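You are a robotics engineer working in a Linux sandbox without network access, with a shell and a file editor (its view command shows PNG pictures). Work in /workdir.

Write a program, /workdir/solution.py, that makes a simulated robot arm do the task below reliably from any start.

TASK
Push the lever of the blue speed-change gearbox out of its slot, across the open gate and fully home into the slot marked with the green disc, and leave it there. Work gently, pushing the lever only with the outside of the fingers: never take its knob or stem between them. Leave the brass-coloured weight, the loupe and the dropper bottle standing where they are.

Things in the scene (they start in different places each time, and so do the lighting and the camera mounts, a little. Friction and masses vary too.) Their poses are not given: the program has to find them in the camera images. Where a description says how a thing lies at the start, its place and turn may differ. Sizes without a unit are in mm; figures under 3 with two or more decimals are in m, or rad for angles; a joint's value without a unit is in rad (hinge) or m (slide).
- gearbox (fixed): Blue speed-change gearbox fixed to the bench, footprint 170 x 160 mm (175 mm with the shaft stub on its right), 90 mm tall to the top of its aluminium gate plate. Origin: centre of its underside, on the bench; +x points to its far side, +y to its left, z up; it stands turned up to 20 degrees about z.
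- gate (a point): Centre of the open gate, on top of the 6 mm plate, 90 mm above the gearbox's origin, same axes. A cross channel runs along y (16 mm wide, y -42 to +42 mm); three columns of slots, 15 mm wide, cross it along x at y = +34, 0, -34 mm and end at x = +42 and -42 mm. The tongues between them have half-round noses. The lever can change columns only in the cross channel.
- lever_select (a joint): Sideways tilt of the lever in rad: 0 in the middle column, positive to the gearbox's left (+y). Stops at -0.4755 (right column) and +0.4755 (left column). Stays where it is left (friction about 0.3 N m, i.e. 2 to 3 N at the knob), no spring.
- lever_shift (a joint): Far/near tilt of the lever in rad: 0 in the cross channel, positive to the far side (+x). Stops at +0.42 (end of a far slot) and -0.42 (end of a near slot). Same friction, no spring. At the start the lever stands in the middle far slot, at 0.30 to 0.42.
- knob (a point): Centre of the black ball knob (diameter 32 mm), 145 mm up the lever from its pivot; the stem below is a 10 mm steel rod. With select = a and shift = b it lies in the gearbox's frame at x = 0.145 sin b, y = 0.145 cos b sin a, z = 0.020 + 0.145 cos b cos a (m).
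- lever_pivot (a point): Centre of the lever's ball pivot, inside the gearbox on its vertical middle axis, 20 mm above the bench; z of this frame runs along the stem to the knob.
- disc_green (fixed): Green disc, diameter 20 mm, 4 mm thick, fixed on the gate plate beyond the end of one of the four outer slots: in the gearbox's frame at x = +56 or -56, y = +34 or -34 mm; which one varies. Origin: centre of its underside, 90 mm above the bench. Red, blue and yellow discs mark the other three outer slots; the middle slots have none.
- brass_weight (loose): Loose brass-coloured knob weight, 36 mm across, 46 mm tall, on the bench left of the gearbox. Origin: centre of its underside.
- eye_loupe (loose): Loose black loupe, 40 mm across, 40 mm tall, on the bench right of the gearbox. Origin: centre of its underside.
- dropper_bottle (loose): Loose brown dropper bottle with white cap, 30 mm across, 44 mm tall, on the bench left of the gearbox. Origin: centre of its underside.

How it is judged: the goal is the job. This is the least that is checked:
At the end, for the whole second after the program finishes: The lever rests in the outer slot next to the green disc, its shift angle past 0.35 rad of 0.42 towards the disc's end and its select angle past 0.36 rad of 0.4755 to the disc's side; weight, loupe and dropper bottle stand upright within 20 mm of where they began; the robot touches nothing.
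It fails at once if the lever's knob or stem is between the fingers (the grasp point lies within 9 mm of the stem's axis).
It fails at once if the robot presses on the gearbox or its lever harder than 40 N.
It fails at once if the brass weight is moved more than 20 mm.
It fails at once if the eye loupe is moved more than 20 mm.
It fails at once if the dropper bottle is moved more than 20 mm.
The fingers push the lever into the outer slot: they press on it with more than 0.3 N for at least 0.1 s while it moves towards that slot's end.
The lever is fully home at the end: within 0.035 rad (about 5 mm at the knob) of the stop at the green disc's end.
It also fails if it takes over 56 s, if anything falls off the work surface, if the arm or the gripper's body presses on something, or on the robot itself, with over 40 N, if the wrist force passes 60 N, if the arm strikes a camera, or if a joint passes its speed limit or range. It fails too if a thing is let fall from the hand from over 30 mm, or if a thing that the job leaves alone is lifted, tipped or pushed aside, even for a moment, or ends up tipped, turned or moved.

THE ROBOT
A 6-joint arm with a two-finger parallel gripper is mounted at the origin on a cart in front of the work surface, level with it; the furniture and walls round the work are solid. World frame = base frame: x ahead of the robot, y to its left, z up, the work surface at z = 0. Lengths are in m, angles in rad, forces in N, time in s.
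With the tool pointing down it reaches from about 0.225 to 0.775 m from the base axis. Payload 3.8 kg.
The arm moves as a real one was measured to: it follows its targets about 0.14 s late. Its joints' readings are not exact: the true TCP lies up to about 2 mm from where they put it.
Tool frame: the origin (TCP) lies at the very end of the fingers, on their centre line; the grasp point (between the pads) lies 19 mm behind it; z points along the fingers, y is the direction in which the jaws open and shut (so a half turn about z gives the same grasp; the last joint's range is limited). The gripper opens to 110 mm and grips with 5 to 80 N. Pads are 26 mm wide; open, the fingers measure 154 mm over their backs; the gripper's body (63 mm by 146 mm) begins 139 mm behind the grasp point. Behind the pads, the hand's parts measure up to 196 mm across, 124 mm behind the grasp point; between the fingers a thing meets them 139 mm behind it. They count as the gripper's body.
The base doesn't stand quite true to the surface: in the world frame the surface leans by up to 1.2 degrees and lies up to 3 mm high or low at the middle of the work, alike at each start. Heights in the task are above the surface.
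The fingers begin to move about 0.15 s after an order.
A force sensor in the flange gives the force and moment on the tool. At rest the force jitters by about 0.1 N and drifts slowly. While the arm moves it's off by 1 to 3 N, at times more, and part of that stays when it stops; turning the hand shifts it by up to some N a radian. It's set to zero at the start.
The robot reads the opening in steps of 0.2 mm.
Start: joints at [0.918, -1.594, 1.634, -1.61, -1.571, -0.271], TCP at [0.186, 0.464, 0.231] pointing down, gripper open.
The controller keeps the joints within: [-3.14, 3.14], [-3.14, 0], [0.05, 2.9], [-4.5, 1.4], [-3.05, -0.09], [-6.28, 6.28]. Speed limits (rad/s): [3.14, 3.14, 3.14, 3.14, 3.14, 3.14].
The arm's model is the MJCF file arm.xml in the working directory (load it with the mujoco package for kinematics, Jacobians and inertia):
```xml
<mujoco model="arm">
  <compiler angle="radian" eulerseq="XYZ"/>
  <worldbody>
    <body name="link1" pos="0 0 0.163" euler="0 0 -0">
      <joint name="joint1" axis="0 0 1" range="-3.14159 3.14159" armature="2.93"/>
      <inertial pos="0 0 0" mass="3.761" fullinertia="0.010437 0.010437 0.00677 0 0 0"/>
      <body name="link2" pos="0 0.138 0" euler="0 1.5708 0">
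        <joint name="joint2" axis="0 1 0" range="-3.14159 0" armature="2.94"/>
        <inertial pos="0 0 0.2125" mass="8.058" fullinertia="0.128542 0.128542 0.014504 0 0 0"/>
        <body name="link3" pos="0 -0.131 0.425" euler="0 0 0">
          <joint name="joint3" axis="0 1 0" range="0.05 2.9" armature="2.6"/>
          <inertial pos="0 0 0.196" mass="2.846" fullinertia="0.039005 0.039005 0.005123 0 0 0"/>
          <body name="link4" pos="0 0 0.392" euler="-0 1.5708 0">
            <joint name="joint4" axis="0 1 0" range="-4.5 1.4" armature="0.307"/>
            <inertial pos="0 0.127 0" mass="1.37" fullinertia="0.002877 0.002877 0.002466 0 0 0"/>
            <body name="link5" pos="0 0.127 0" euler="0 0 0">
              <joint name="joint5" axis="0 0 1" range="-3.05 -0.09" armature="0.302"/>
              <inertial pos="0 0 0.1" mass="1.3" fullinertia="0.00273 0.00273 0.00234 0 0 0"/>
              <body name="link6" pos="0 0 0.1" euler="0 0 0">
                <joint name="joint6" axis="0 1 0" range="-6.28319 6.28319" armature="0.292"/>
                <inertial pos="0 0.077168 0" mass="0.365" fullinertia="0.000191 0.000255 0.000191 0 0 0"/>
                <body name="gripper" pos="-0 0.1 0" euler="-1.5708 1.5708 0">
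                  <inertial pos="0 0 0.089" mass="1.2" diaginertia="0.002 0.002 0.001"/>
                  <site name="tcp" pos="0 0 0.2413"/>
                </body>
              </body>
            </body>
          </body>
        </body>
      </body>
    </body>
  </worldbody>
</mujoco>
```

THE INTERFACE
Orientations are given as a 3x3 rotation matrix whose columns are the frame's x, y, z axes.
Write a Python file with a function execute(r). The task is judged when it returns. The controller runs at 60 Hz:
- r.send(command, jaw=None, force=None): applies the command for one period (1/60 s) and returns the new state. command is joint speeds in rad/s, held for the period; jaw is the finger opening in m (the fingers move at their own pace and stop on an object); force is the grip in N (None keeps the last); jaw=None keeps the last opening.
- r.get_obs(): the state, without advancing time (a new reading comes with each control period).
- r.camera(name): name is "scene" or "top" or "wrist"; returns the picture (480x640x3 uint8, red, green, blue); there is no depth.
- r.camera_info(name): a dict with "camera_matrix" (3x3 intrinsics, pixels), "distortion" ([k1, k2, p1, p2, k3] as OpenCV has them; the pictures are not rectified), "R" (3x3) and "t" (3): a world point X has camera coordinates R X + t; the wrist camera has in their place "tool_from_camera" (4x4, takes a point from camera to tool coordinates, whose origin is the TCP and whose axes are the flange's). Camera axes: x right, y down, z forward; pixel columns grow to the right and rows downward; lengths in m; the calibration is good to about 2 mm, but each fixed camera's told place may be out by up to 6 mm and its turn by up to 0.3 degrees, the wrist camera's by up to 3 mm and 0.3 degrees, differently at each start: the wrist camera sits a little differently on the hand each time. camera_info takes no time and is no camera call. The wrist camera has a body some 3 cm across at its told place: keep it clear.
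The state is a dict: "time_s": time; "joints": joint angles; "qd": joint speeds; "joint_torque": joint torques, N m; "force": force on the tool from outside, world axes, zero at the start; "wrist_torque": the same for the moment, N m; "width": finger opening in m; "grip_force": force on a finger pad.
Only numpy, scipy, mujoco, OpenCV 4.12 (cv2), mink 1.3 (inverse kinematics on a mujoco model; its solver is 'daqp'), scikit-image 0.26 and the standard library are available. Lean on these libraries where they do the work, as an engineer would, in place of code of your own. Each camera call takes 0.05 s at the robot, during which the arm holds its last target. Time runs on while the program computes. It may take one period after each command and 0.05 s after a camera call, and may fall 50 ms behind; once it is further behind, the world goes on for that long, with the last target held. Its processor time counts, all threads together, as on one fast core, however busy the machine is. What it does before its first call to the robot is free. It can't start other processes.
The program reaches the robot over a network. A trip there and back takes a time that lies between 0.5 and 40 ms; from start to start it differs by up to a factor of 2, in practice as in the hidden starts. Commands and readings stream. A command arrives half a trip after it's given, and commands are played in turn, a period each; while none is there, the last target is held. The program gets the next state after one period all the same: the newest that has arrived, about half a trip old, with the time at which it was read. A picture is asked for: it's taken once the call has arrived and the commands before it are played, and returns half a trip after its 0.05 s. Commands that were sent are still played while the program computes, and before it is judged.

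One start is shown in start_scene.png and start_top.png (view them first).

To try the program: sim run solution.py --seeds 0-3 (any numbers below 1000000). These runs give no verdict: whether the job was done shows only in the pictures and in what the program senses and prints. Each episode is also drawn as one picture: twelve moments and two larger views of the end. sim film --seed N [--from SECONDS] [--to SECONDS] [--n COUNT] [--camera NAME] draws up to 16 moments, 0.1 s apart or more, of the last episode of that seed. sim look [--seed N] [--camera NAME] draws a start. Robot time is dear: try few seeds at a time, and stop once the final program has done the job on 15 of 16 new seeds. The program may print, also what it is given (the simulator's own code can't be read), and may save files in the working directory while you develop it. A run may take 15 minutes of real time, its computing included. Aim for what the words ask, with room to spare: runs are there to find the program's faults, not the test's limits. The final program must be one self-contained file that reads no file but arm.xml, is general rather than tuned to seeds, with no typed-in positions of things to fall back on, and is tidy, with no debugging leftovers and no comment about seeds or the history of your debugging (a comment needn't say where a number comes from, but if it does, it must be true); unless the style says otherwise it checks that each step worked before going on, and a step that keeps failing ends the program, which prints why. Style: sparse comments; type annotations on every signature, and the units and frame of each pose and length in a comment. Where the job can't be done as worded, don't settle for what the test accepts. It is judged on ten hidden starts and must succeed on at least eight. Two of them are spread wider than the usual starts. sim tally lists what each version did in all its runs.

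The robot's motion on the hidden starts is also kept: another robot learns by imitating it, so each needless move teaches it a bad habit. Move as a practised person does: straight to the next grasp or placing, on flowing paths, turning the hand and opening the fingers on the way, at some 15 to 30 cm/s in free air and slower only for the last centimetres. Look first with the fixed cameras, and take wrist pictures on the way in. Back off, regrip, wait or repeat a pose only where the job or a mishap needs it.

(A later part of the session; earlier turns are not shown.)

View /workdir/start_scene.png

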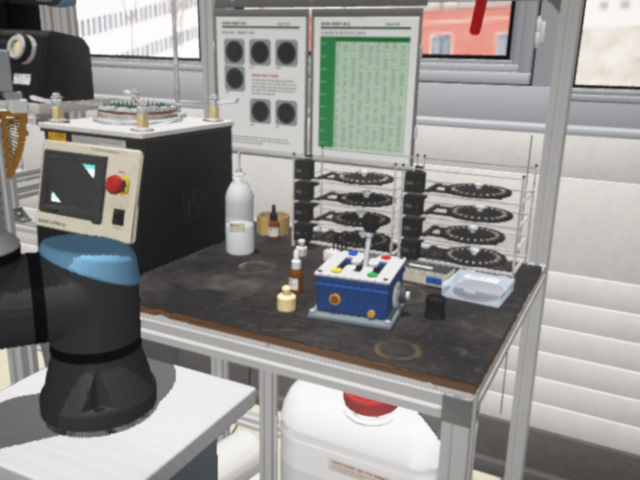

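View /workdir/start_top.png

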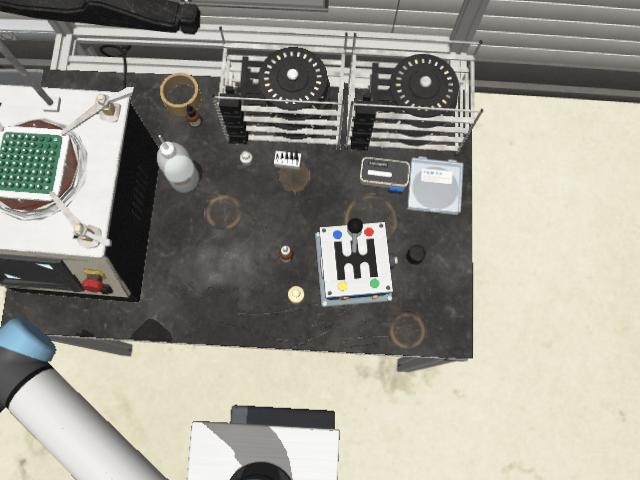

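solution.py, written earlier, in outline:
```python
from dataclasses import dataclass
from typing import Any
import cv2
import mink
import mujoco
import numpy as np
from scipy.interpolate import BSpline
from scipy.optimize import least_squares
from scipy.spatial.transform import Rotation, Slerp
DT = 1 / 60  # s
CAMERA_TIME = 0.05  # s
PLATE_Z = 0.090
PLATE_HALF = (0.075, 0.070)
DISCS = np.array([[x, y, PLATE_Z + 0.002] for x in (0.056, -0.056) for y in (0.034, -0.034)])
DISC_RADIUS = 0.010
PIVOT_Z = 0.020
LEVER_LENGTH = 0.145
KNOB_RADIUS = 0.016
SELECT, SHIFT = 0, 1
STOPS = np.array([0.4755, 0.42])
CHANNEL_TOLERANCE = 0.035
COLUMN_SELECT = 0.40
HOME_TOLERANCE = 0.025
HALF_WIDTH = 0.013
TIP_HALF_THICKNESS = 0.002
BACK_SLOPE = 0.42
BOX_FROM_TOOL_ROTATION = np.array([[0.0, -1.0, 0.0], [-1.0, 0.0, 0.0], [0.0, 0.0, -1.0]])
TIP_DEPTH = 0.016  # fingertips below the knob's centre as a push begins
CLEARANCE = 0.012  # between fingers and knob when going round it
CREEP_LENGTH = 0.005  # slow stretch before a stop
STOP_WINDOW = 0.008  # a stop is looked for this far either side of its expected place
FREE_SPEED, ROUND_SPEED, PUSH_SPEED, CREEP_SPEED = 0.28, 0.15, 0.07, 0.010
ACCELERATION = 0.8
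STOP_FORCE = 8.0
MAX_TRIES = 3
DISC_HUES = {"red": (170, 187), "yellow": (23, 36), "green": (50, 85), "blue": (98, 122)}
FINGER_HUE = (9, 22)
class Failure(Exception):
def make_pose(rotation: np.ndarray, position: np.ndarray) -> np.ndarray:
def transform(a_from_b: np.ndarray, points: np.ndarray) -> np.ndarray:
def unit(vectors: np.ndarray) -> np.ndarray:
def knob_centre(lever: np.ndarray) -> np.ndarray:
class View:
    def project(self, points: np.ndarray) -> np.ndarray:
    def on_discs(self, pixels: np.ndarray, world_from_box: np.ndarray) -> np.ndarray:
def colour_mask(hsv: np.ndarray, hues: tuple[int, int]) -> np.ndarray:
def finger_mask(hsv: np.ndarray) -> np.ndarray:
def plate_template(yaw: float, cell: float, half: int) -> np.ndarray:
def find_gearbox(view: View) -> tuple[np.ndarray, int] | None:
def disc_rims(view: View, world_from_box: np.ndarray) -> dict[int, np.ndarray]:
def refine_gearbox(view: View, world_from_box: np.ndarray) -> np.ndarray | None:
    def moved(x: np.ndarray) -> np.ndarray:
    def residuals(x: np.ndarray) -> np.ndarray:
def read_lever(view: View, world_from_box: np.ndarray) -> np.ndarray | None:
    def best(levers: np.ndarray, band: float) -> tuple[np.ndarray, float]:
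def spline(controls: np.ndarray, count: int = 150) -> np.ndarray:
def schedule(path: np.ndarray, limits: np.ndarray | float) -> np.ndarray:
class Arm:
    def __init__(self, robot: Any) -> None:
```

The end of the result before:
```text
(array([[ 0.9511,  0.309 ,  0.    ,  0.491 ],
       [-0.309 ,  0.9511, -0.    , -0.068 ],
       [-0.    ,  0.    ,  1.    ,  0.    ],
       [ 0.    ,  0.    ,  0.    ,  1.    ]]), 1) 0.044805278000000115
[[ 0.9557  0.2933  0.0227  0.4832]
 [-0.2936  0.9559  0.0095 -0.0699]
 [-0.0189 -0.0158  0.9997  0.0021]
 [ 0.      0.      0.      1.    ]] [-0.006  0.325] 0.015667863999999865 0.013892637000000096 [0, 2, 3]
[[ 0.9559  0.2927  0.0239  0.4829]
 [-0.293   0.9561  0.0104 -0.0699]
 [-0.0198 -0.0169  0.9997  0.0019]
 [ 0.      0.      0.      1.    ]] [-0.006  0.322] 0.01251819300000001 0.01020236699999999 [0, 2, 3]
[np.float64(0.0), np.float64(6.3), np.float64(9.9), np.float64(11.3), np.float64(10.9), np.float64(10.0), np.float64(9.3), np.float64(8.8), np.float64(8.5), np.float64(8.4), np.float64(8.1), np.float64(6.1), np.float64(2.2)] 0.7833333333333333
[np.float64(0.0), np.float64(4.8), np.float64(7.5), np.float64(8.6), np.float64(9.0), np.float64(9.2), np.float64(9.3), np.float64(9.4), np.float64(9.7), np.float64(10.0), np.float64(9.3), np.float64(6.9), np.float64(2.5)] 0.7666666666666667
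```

```bash
cd /workdir; cat solution.py hook.py > dev.py; sim run dev.py --seeds 0-1
cat > plot.py <<'E'
import sys,glob,pickle
from solution import *
np.set_printoptions(precision=2,suppress=True,linewidth=170)
o=pickle.load(open(sorted(glob.glob('data/r*.pkl'))[int(sys.argv[1])],'rb'));L=np.array(o['log']);Bi=np.linalg.inv(o['B'])
a=Arm.__new__(Arm);a.scratch=mink.Configuration(mujoco.MjModel.from_xml_path('arm.xml'))
for l in L[L[:,0]>float(sys.argv[2])][::int(sys.argv[3])]:
    print(f'{l[0]:.2f}',transform(Bi,l[1:4])*1000,transform(Bi,a.tool_pose(l[4:10])[:3,3])*1000,Bi[:3,:3]@(l[10:]-o['f0']))
E
python plot.py -2 3.2 4
```

```text
seed 0: ran (14.36 s)
  peaks (forces smoothed over 0.04 s; joint_speed as a share of its limit): {'wrist_N': 11.41, 'joint_speed': 0.28}
  printed:
    find_gearbox (array([ 0.491, -0.068]), -18, 1) 49ms
    refine_gearbox ('d', array([-7.1, -4.2,  1.7]), 'lean', array([1.37, 0.47]), 'z', np.float64(1.7)) 8ms
    read_lever [-0.007  0.325] 14ms
      push 3.17-4.32 axis1 dir-1 True end-expected -6.2mm
    read_lever [0.009 0.031] 11ms
      push 4.38-6.69 axis0 dir-1 True end-expected -0.7mm
      push 6.69-8.89 axis1 dir+1 True end-expected 0.6mm
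    read_lever [-0.49  -0.219] 10ms
      push 9.39-12.56 axis1 dir+1 True end-expected 1.3mm
    read_lever [-0.462  0.412] 8ms
    The lever is home in the green slot at [-0.462  0.412] rad
seed 1: ran (12.32 s)
  peaks (forces smoothed over 0.04 s; joint_speed as a share of its limit): {'wrist_N': 9.94, 'joint_speed': 0.4}
  printed:
    find_gearbox (array([ 0.551, -0.095]), 18, 0) 46ms
    refine_gearbox ('d', array([ -1.7, -11.8,   2.6]), 'lean', array([0.95, 1.18]), 'z', np.float64(2.6)) 16ms
    read_lever [0.    0.315] 16ms
      push 3.20-4.32 axis1 dir-1 True end-expected -5.9mm
    read_lever [0.009 0.015] 7ms
      push 4.38-7.33 axis0 dir+1 False end-expected 5.6mm
    read_lever [ 0.5   -0.009] 8ms
      push 7.83-10.53 axis1 dir+1 True end-expected 4.1mm
    read_lever [0.494 0.428] 10ms
    The lever is home in the green slot at [0.494 0.428] rad
seed 0 drawn, picture: /workdir/pics/film_4_0.png
seed 1 drawn, picture: /workdir/pics/film_4_1.png
2 run
3.22 [100.4    9.52 144.76] [100.62  13.24 145.95] [-0.17  0.24  0.33]
3.28 [ 97.92   8.7  144.51] [100.44  10.97 145.14] [-0.07  0.88  0.44]
3.35 [ 92.04   6.76 143.92] [ 99.35   9.72 144.74] [-0.59  0.86  0.66]
3.42 [ 83.14   3.82 143.02] [ 96.04   8.31 144.28] [1.41 1.36 1.42]
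3.48 [ 75.75   1.37 142.28] [ 90.03   6.17 143.65] [0.92 1.02 0.32]
3.55 [ 71.73   0.04 141.88] [ 82.88   3.72 142.96] [-0.26  1.23 -0.15]
3.62 [ 68.28   0.   143.22] [ 76.9    1.73 142.45] [-0.4   0.11 -0.54]
3.68 [ 63.92   0.   144.87] [ 72.83   0.81 142.95] [3.45 2.46 3.03]
3.75 [ 59.51   0.   146.41] [ 68.64   0.4  144.1 ] [4.48 2.36 3.07]
3.82 [ 55.06   0.   147.83] [ 64.27   0.25 145.42] [3.59 2.53 2.15]
3.88 [ 50.58   0.   149.12] [ 59.81   0.2  146.75] [2.39 2.   1.79]
3.95 [ 46.06   0.   150.28] [ 55.29   0.17 148.01] [ 1.62  1.6  -0.08]
4.02 [ 41.51   0.   151.32] [ 50.75   0.1  149.23] [ 0.87  1.08 -0.48]
4.08 [ 36.93   0.   152.23] [ 46.22   0.06 150.34] [2.06 1.15 0.28]
4.15 [ 32.33   0.   153.01] [ 41.69   0.04 151.39] [2.25 0.8  0.67]
4.22 [ 27.71   0.   153.66] [ 37.08   0.03 152.28] [1.92 0.58 0.04]
4.28 [ 24.8   0.  154. ] [ 32.49   0.03 153.05] [1.86 1.43 0.3 ]
4.41 [ 24.99  -0.04 154.04] [ 26.52  -0.02 154.03] [0.95 1.17 0.96]
4.47 [ 28.38  -0.55 154.02] [ 25.64  -0.02 154.13] [0.77 0.7  0.25]
4.54 [ 34.23  -3.21 153.85] [ 26.73  -0.17 154.16] [-1.12  1.17  0.56]
4.61 [ 37.74  -8.21 153.49] [ 30.08  -1.52 154.07] [-0.9   1.27  1.17]
4.67 [ 38.14 -15.32 152.9 ] [ 33.99  -4.66 153.89] [-0.46  1.04  0.36]
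4.74 [ 34.8  -23.7  152.11] [ 36.43  -9.65 153.44] [1.03 1.73 0.74]
4.81 [ 28.24 -30.8  151.23] [ 36.16 -16.45 152.84] [0.84 1.53 1.21]
4.88 [ 19.4  -35.28 150.36] [ 32.66 -23.7  151.94] [1.17 0.51 1.14]
4.94 [ 10.67 -36.28 149.62] [ 26.36 -29.82 151.01] [ 0.66 -0.16  0.83]
5.01 [  4.96 -34.12 149.18] [ 18.57 -33.62 150.23] [-0.79 -0.11  0.93]
5.08 [  2.37 -29.72 148.99] [ 11.43 -34.43 149.64] [-1.34  0.15  0.36]
5.14 [  2.17 -24.84 149.24] [  6.45 -32.54 149.3 ] [-0.51 -0.35  1.23]
5.21 [  2.17 -20.18 149.54] [  3.91 -28.83 149.24] [-0.36  0.28  0.59]
5.28 [  2.17 -15.52 149.7 ] [  2.85 -24.61 149.41] [-0.02 -2.74  0.49]
5.34 [  2.17 -10.85 149.71] [  2.54 -20.31 149.7 ] [-0.05 -2.22  1.05]
5.41 [  2.17  -6.19 149.56] [  2.42 -15.72 149.84] [-0.27 -2.36  0.79]
5.47 [  2.17  -1.53 149.26] [  2.36 -11.07 149.83] [-0.02 -1.98  1.09]
5.54 [  2.17   3.11 148.81] [  2.33  -6.41 149.67] [ 1.04 -2.06  1.8 ]
5.61 [  2.17   7.74 148.21] [  2.31  -1.75 149.36] [-0.19 -1.21  1.16]
5.67 [  2.17  12.35 147.45] [  2.31   2.89 148.9 ] [ 0.31 -1.4   1.38]
5.74 [  2.17  16.92 146.53] [  2.3    7.51 148.29] [-0.2  -1.24  1.66]
5.81 [  2.17  21.46 145.46] [  2.3   12.12 147.52] [-0.57 -1.97  1.12]
5.88 [  2.17  25.97 144.24] [  2.3   16.69 146.6 ] [-0.38 -1.58  1.41]
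5.94 [  2.17  30.41 142.86] [  2.29  21.24 145.52] [-0.47 -1.25  1.46]
6.01 [  2.17  33.14 141.93] [  2.3   25.71 144.3 ] [-0.54 -1.26  1.57]
6.08 [  2.17  33.92 141.66] [  2.28  29.55 143.15] [ 0.24 -1.48  1.92]
6.14 [  2.17  34.54 141.43] [  2.3   31.88 142.45] [-0.06 -0.74  1.06]
6.21 [  2.17  35.17 141.2 ] [  2.27  33.23 141.97] [-0.42 -0.94  1.45]
6.28 [  2.17  35.79 140.97] [  2.27  34.13 141.64] [-0.5  -1.11  1.49]
6.34 [  2.17  36.42 140.73] [  2.27  34.85 141.38] [-0.78 -0.81  1.03]
6.41 [  2.17  37.04 140.49] [  2.27  35.51 141.13] [-0.58 -1.05  1.61]
6.47 [  2.17  37.66 140.25] [  2.27  36.15 140.89] [ 0.1  -1.28  1.2 ]
6.54 [  2.17  38.28 140.  ] [  2.27  36.78 140.64] [-0.08 -1.07  1.37]
6.61 [  2.17  38.9  139.76] [  2.26  37.4  140.4 ] [ 0.17 -1.2   1.14]
6.67 [  2.17  39.52 139.5 ] [  2.27  38.02 140.16] [ 0.06 -1.39  1.48]
6.74 [  2.17  40.13 139.25] [  2.27  38.63 139.91] [-0.03 -1.52  1.68]
6.81 [  2.17  40.75 138.99] [  2.26  39.26 139.65] [ 0.4  -1.05  1.24]
6.88 [  2.17  41.36 138.72] [  2.26  39.87 139.4 ] [ 0.38 -1.08  1.5 ]
6.94 [  2.17  41.96 138.43] [  2.27  40.49 139.14] [ 0.5  -0.96  1.53]
7.01 [  2.17  42.54 138.11] [  2.27  41.09 138.86] [ 0.28 -1.5   1.63]
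7.08 [  2.17  43.12 137.77] [  2.27  41.6  138.6 ] [ 0.15 -2.45  2.38]
7.14 [  2.17  43.62 137.48] [  2.28  42.05 138.36] [-0.1  -3.21  2.72]
7.21 [  2.17  43.91 137.32] [  2.29  42.47 138.11] [-0.55 -4.19  2.92]
7.28 [  2.17  44.2  137.15] [  2.3   42.79 137.93] [-0.45 -4.98  3.17]
7.34 [  2.17  44.23 137.04] [  2.3   43.04 137.77] [-0.64 -4.91  3.71]
7.41 [  2.17  41.61 137.21] [  2.3   43.13 137.66] [-0.79 -5.24  4.23]
7.47 [  2.17  35.59 138.76] [  2.25  42.43 137.56] [-0.74 -0.12  1.95]
7.54 [  2.17  27.43 143.43] [  2.14  39.69 137.95] [-1.24  2.15  0.02]
7.61 [  2.17  20.39 149.83] [  2.11  34.05 140.28] [-0.73  1.8  -1.2 ]
7.67 [  2.17  16.21 154.67] [  2.16  27.25 144.73] [-0.56 -0.34  0.04]
7.74 [  2.17  14.52 156.86] [  2.25  21.34 149.77] [-0.9  -0.36  2.16]
7.86 [  2.13  14.88 157.04] [  2.28  15.84 155.35] [-0.7   0.57  0.51]
7.92 [  1.37  18.28 156.85] [  2.2   15.13 156.38] [-0.77  0.04  0.43]
7.99 [ -2.41  23.79 155.65] [  1.85  16.34 156.68] [ 0.25 -0.29  1.42]
8.06 [-10.04  28.85 152.88] [ -0.04  19.72 156.22] [0.27 1.42 1.19]
8.12 [-18.46  33.01 149.43] [ -4.59  24.15 154.73] [1.27 0.2  1.09]
8.19 [-26.39  37.75 145.63] [-11.3   28.66 152.22] [0.45 1.5  0.34]
8.26 [-32.79  44.28 141.68] [-18.83  33.22 149.03] [-1.07 -0.06  0.77]
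8.32 [-36.9   52.49 137.8 ] [-25.96  38.64 145.42] [-0.93  0.52  0.78]
8.39 [-37.88  60.82 134.4 ] [-31.7   45.41 141.63] [-1.2  -0.1   1.01]
8.46 [-35.68  66.38 132.34] [-35.18  53.1  137.98] [-1.39  0.66  0.3 ]
8.53 [-31.12  69.15 131.37] [-35.86  60.05 135.03] [-1.68  1.3  -0.09]
8.59 [-25.97  69.52 131.46] [-33.84  64.98 133.13] [-1.47  1.71  0.11]
8.66 [-21.32  69.47 131.87] [-30.09  67.68 132.1 ] [-1.61  1.27 -0.03]
8.72 [-16.66  69.37 132.17] [-25.74  68.76 131.93] [-2.79  0.32  0.86]
8.79 [-12.    69.2  132.34] [-21.32  68.97 132.1 ] [-2.85 -0.06  2.5 ]
8.86 [ -7.34  68.96 132.4 ] [-16.65  68.97 132.34] [-3.67 -0.57  3.69]
8.93 [ -2.69  68.65 132.34] [-11.99  68.89 132.48] [-3.74  0.71  2.58]
8.99 [  1.96  68.28 132.15] [ -7.33  68.72 132.52] [-3.04  0.82  2.7 ]
9.06 [  6.6   67.84 131.85] [ -2.67  68.49 132.43] [-2.27  0.66  2.68]
9.12 [ 11.22  67.34 131.42] [  1.97  68.18 132.21] [-3.43  1.56  3.14]
9.19 [ 15.82  66.76 130.87] [  6.6   67.78 131.87] [-2.49  1.57  3.11]
9.26 [ 20.39  66.12 130.2 ] [ 11.22  67.31 131.42] [-2.56  2.22  2.32]
9.32 [ 24.93  65.41 129.41] [ 15.79  66.77 130.84] [-2.98  2.2   2.2 ]
9.39 [ 29.31  64.66 128.52] [ 20.34  66.13 130.14] [-2.97  1.67  0.62]
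9.46 [ 31.3   64.3  128.08] [ 24.78  65.45 129.34] [-2.14  1.91  0.9 ]
9.53 [ 31.94  64.18 127.93] [ 28.21  64.89 128.63] [-2.31  1.85  1.4 ]
9.59 [ 32.57  64.06 127.78] [ 30.24  64.55 128.23] [-2.12  2.12  2.06]
9.66 [ 33.21  63.93 127.63] [ 31.45  64.34 127.94] [-2.57  1.61  2.06]
9.72 [ 33.85  63.81 127.48] [ 32.31  64.19 127.75] [-2.2   1.6   1.74]
9.79 [ 34.48  63.68 127.32] [ 33.03  64.06 127.58] [-2.85  1.69  2.05]
9.86 [ 35.12  63.56 127.16] [ 33.7   63.92 127.43] [-2.85  1.85  1.58]
9.93 [ 35.75  63.43 126.99] [ 34.34  63.79 127.27] [-3.12  2.    1.4 ]
9.99 [ 36.38  63.3  126.83] [ 34.98  63.66 127.11] [-3.21  1.76  0.84]
10.06 [ 37.02  63.17 126.66] [ 35.62  63.54 126.94] [-2.58  1.8   1.36]
10.12 [ 37.65  63.03 126.49] [ 36.25  63.41 126.78] [-2.63  1.65  1.77]
10.19 [ 38.28  62.9  126.32] [ 36.83  63.29 126.6 ] [-3.24  2.2   2.2 ]
10.26 [ 38.9   62.77 126.15] [ 37.38  63.18 126.43] [-4.28  2.19  2.62]
10.32 [ 39.53  62.63 125.97] [ 37.93  63.07 126.25] [-5.39  2.34  3.4 ]
10.39 [ 40.16  62.49 125.79] [ 38.48  62.96 126.07] [-6.44  2.9   3.72]
10.46 [ 40.79  62.35 125.61] [ 39.04  62.86 125.9 ] [-7.17  3.48  4.68]
10.53 [ 41.41  62.21 125.42] [ 39.59  62.75 125.73] [-8.37  3.85  5.25]
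10.59 [ 39.63  62.21 125.49] [ 40.09  62.63 125.56] [-8.63  4.29  5.69]
10.66 [ 34.41  62.21 126.51] [ 39.74  62.53 125.51] [-7.2   4.79  7.02]
10.72 [ 26.5   62.21 130.36] [ 37.29  62.53 125.93] [-3.08  2.6   2.71]
10.79 [ 18.92  62.21 136.66] [ 32.29  62.37 127.75] [ 0.63  1.39 -0.13]
10.86 [ 14.04  62.21 142.07] [ 25.66  62.29 131.79] [-0.32  1.6   0.43]
10.93 [ 11.74  62.21 144.98] [ 19.69  62.17 137.  ] [-0.65  0.49  0.39]
```

View /workdir/pics/film_4_0.png

```bash
cd /workdir; ls -la data; cat > views.py <<'E'
import sys,glob,pickle
from solution import *
ims=[]
for f in sorted(glob.glob('data/r*.pkl'))[-int(sys.argv[1]):]:
    o=pickle.load(open(f,'rb'));row=[]
    for n,im,I,T,a,res in o['views']:
        if n!='read_lever':continue
        v=View(im,I,T);im=im[:,:,::-1].copy()
        if res is not None:
            c=transform(a[0],knob_centre(res));p=v.project(c);r=I['camera_matrix'][0,0]*.016/transform(np.linalg.inv(T),c)[2]
            cv2.circle(im,tuple(p.round().astype(int)),int(r),(255,0,255),1)
        for p in v.project(transform(a[0],DISCS)):cv2.circle(im,tuple(p.round().astype(int)),2,(0,0,0),-1)
        row.append(im[130:400,:480])
    ims.append(row)
n=max(map(len,ims));cv2.imwrite('m.png',np.vstack([np.hstack(r+[r[0]*0]*(n-len(r))) for r in ims]))
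E
python views.py 2; python plot.py -1 5.8 4 | head -60
```

View /workdir/m.png

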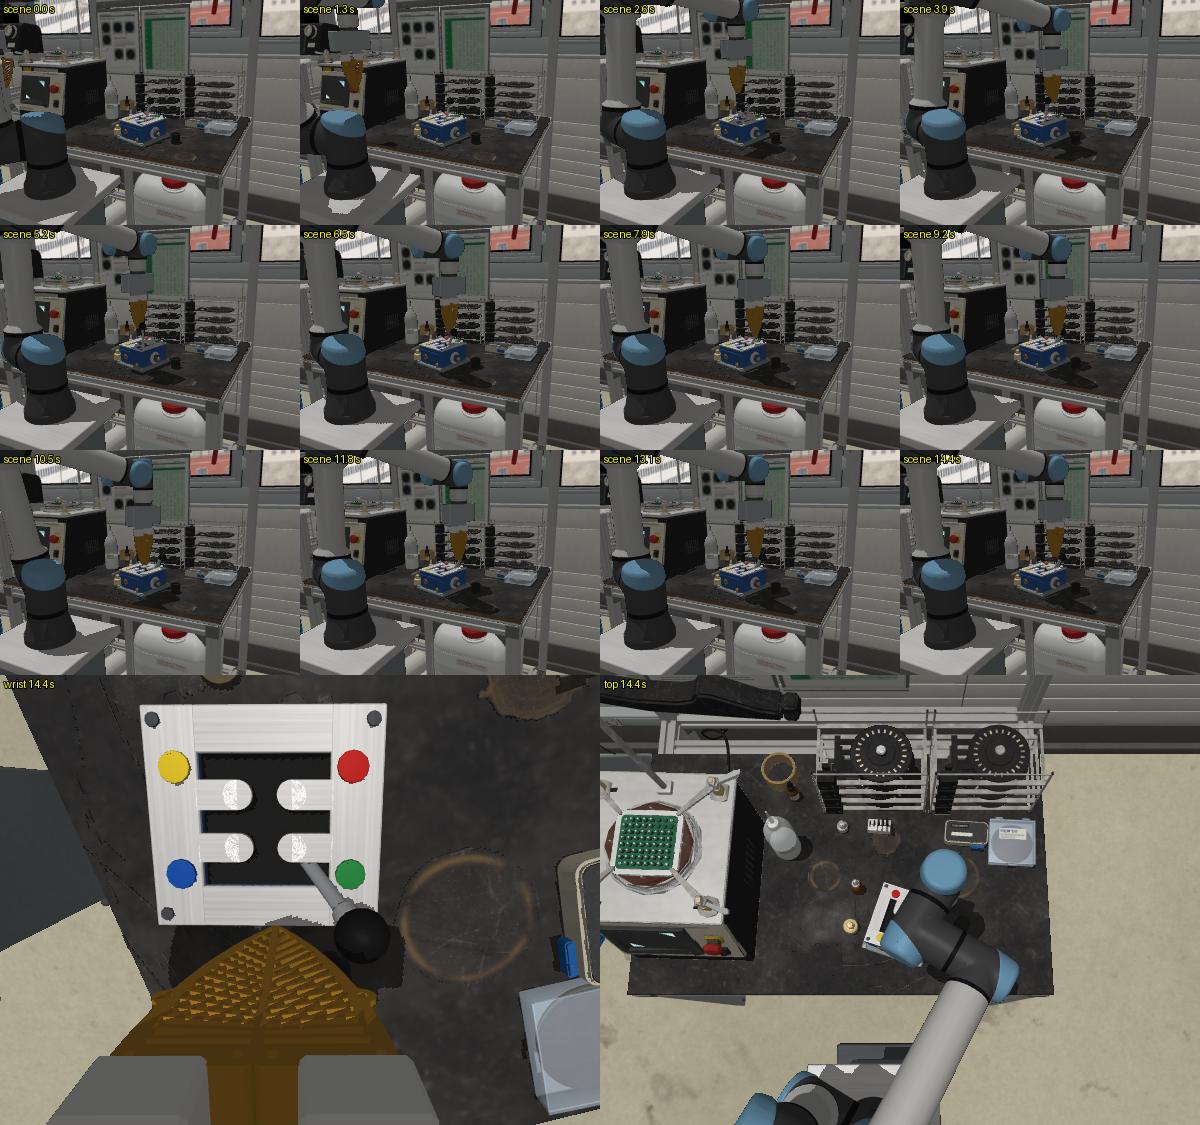

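```text
total 16436
drwxr-xr-x 2 agent agent    4096 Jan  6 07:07 .
drwxr-xr-x 4 agent agent    4096 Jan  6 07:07 ..
-rw-r--r-- 1 agent agent 4631413 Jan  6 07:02 p1.pkl
-rw-r--r-- 1 agent agent 4698316 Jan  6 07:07 r1799219267982819333.pkl
-rw-r--r-- 1 agent agent 4714664 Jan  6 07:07 r1799219268660053347.pkl
-rw-r--r-- 1 agent agent 2766700 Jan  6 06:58 s1799218730216677693.pkl
5.81 [  4.49 -16.36 146.89] [  4.53  -6.97 148.35] [ 0.58  3.77 -0.32]
5.88 [  4.49 -20.9  145.84] [  4.51 -11.57 147.59] [0.95 3.05 0.04]
5.94 [  4.49 -25.41 144.63] [  4.48 -16.13 146.67] [ 0.98  3.35 -0.34]
6.01 [  4.49 -29.87 143.27] [  4.47 -20.66 145.61] [ 0.05  4.17 -0.19]
6.08 [  4.49 -32.68 142.33] [  4.45 -25.13 144.4 ] [-0.18  3.99 -0.39]
6.14 [  4.49 -33.49 142.04] [  4.42 -28.95 143.24] [-0.18  2.96 -0.57]
6.21 [  4.49 -34.12 141.82] [  4.4  -31.34 142.48] [ 0.22  2.73 -0.51]
6.28 [  4.49 -34.74 141.59] [  4.4  -32.71 142.04] [ 0.02  3.24 -0.64]
6.34 [  4.49 -35.37 141.36] [  4.4  -33.62 141.73] [ 0.2   3.58 -0.59]
6.41 [  4.49 -35.99 141.12] [  4.39 -34.34 141.47] [ 0.27  3.63 -0.51]
6.47 [  4.49 -36.61 140.89] [  4.4  -34.95 141.23] [-0.2   4.75  0.2 ]
6.54 [  4.49 -37.24 140.65] [  4.42 -35.47 141.01] [-0.11  5.28  0.5 ]
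6.61 [  4.49 -37.86 140.4 ] [  4.43 -35.97 140.79] [-0.1   6.59  0.84]
6.67 [  4.49 -38.48 140.16] [  4.45 -36.47 140.59] [-0.24  7.58  1.79]
6.74 [  4.46 -37.63 140.09] [  4.47 -36.96 140.38] [-0.37  8.45  2.13]
6.81 [  3.23 -33.5  139.97] [  4.47 -36.87 140.25] [-0.16  6.82  2.81]
6.88 [ -0.87 -30.07 139.54] [  4.02 -35.62 140.17] [0.95 1.9  1.81]
6.94 [ -8.07 -29.28 138.74] [  1.78 -33.08 139.79] [0.91 0.71 1.18]
7.01 [-17.2  -32.1  137.59] [ -2.8  -31.01 139.28] [1.21 0.81 0.94]
7.08 [-25.09 -37.97 136.37] [ -9.73 -31.2  138.48] [0.66 1.79 1.47]
7.14 [-30.48 -46.23 135.14] [-17.46 -34.2  137.48] [-0.35  2.27  2.05]
7.21 [-32.55 -55.13 134.05] [-24.21 -39.9  136.38] [-0.77  1.94  0.77]
7.28 [-31.12 -61.7  133.33] [-28.75 -47.36 135.27] [-0.62  0.75  0.15]
7.34 [-27.11 -65.39 132.95] [-30.31 -54.71 134.38] [0.02 0.13 0.83]
7.41 [-21.61 -66.34 132.9 ] [-29.11 -60.39 133.59] [-1.36  0.49  0.74]
7.47 [-16.95 -66.24 133.19] [-25.75 -63.7  133.22] [-2.63  1.91  1.81]
7.54 [-12.29 -66.07 133.36] [-21.46 -65.17 133.17] [-2.47  2.8   1.98]
7.61 [ -7.63 -65.84 133.41] [-16.93 -65.65 133.27] [-2.54  2.06  1.66]
7.67 [ -2.97 -65.55 133.34] [-12.31 -65.74 133.36] [-3.1   1.8   1.83]
7.74 [  1.68 -65.2  133.15] [ -7.67 -65.65 133.37] [-2.76  1.59  1.64]
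7.81 [  6.31 -64.78 132.83] [ -3.04 -65.48 133.27] [-2.05  0.76  0.98]
7.88 [ 10.93 -64.3  132.39] [  1.59 -65.2  133.05] [-2.31  0.6   1.64]
7.94 [ 15.53 -63.75 131.83] [  6.22 -64.83 132.72] [-2.76 -0.16  1.44]
8.01 [ 20.11 -63.14 131.14] [ 10.84 -64.36 132.29] [-2.58 -0.7   1.23]
8.07 [ 24.66 -62.46 130.33] [ 15.45 -63.82 131.72] [-2.26  0.64  1.14]
8.14 [ 29.07 -61.74 129.42] [ 20.03 -63.2  131.04] [-2.76 -0.6   1.51]
8.21 [ 31.19 -61.36 128.94] [ 24.5  -62.56 130.25] [-2.86 -0.26  1.98]
8.28 [ 31.83 -61.25 128.79] [ 27.99 -61.99 129.51] [-1.56 -0.2   1.42]
8.34 [ 32.47 -61.13 128.63] [ 30.06 -61.64 129.11] [-2.14 -0.73  2.46]
8.41 [ 33.1  -61.01 128.48] [ 31.3  -61.42 128.79] [-2.29 -0.61  1.73]
8.47 [ 33.74 -60.9  128.32] [ 32.17 -61.26 128.6 ] [-2.17 -0.54  1.73]
8.54 [ 34.38 -60.77 128.16] [ 32.86 -61.14 128.42] [-2.81 -0.36  1.76]
8.61 [ 35.01 -60.65 127.99] [ 33.45 -61.05 128.24] [-3.95 -1.17  2.05]
8.68 [ 35.64 -60.53 127.83] [ 34.01 -60.97 128.07] [-5.   -1.37  2.59]
8.74 [ 36.28 -60.41 127.66] [ 34.58 -60.88 127.91] [-5.86 -1.46  3.55]
8.81 [ 36.91 -60.28 127.49] [ 35.14 -60.8  127.74] [-6.82 -1.65  3.89]
8.88 [ 37.54 -60.15 127.31] [ 35.7  -60.72 127.58] [-7.98 -2.01  4.19]
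8.94 [ 36.7  -60.12 127.29] [ 36.24 -60.63 127.41] [-8.83 -2.42  5.13]
9.01 [ 32.3  -60.12 127.91] [ 36.24 -60.62 127.31] [-8.1  -2.84  6.33]
9.07 [ 24.91 -60.12 130.9 ] [ 34.42 -60.66 127.6 ] [-4.2  -3.16  5.13]
9.14 [ 16.92 -60.12 136.86] [ 30.04 -60.33 128.99] [1.59 0.9  0.21]
9.21 [ 11.28 -60.12 142.77] [ 23.59 -60.16 132.47] [-0.08 -0.56 -0.85]
9.28 [  8.39 -60.12 146.36] [ 17.33 -60.13 137.58] [-0.18  0.77  1.39]
9.34 [  7.7  -60.12 147.27] [ 12.66 -60.15 142.29] [0.25 1.2  0.82]
9.46 [  7.49 -58.54 147.04] [  8.89 -60.12 146.36] [-0.17  0.09  0.78]
9.53 [  5.42 -53.81 146.32] [  8.12 -59.43 146.88] [ 0.71 -0.23  0.17]
9.59 [  1.16 -46.31 145.09] [  6.91 -56.96 146.69] [ 1.29 -0.69  1.3 ]
9.66 [ -4.59 -38.27 143.63] [  4.28 -52.03 145.92] [ 1.52 -1.45  1.41]
9.72 [-11.42 -31.14 142.12] [  0.07 -45.3  144.79] [ 0.7  -0.19  0.11]
9.79 [-19.64 -25.72 140.58] [ -5.52 -38.12 143.47] [0.13 0.69 0.94]
```

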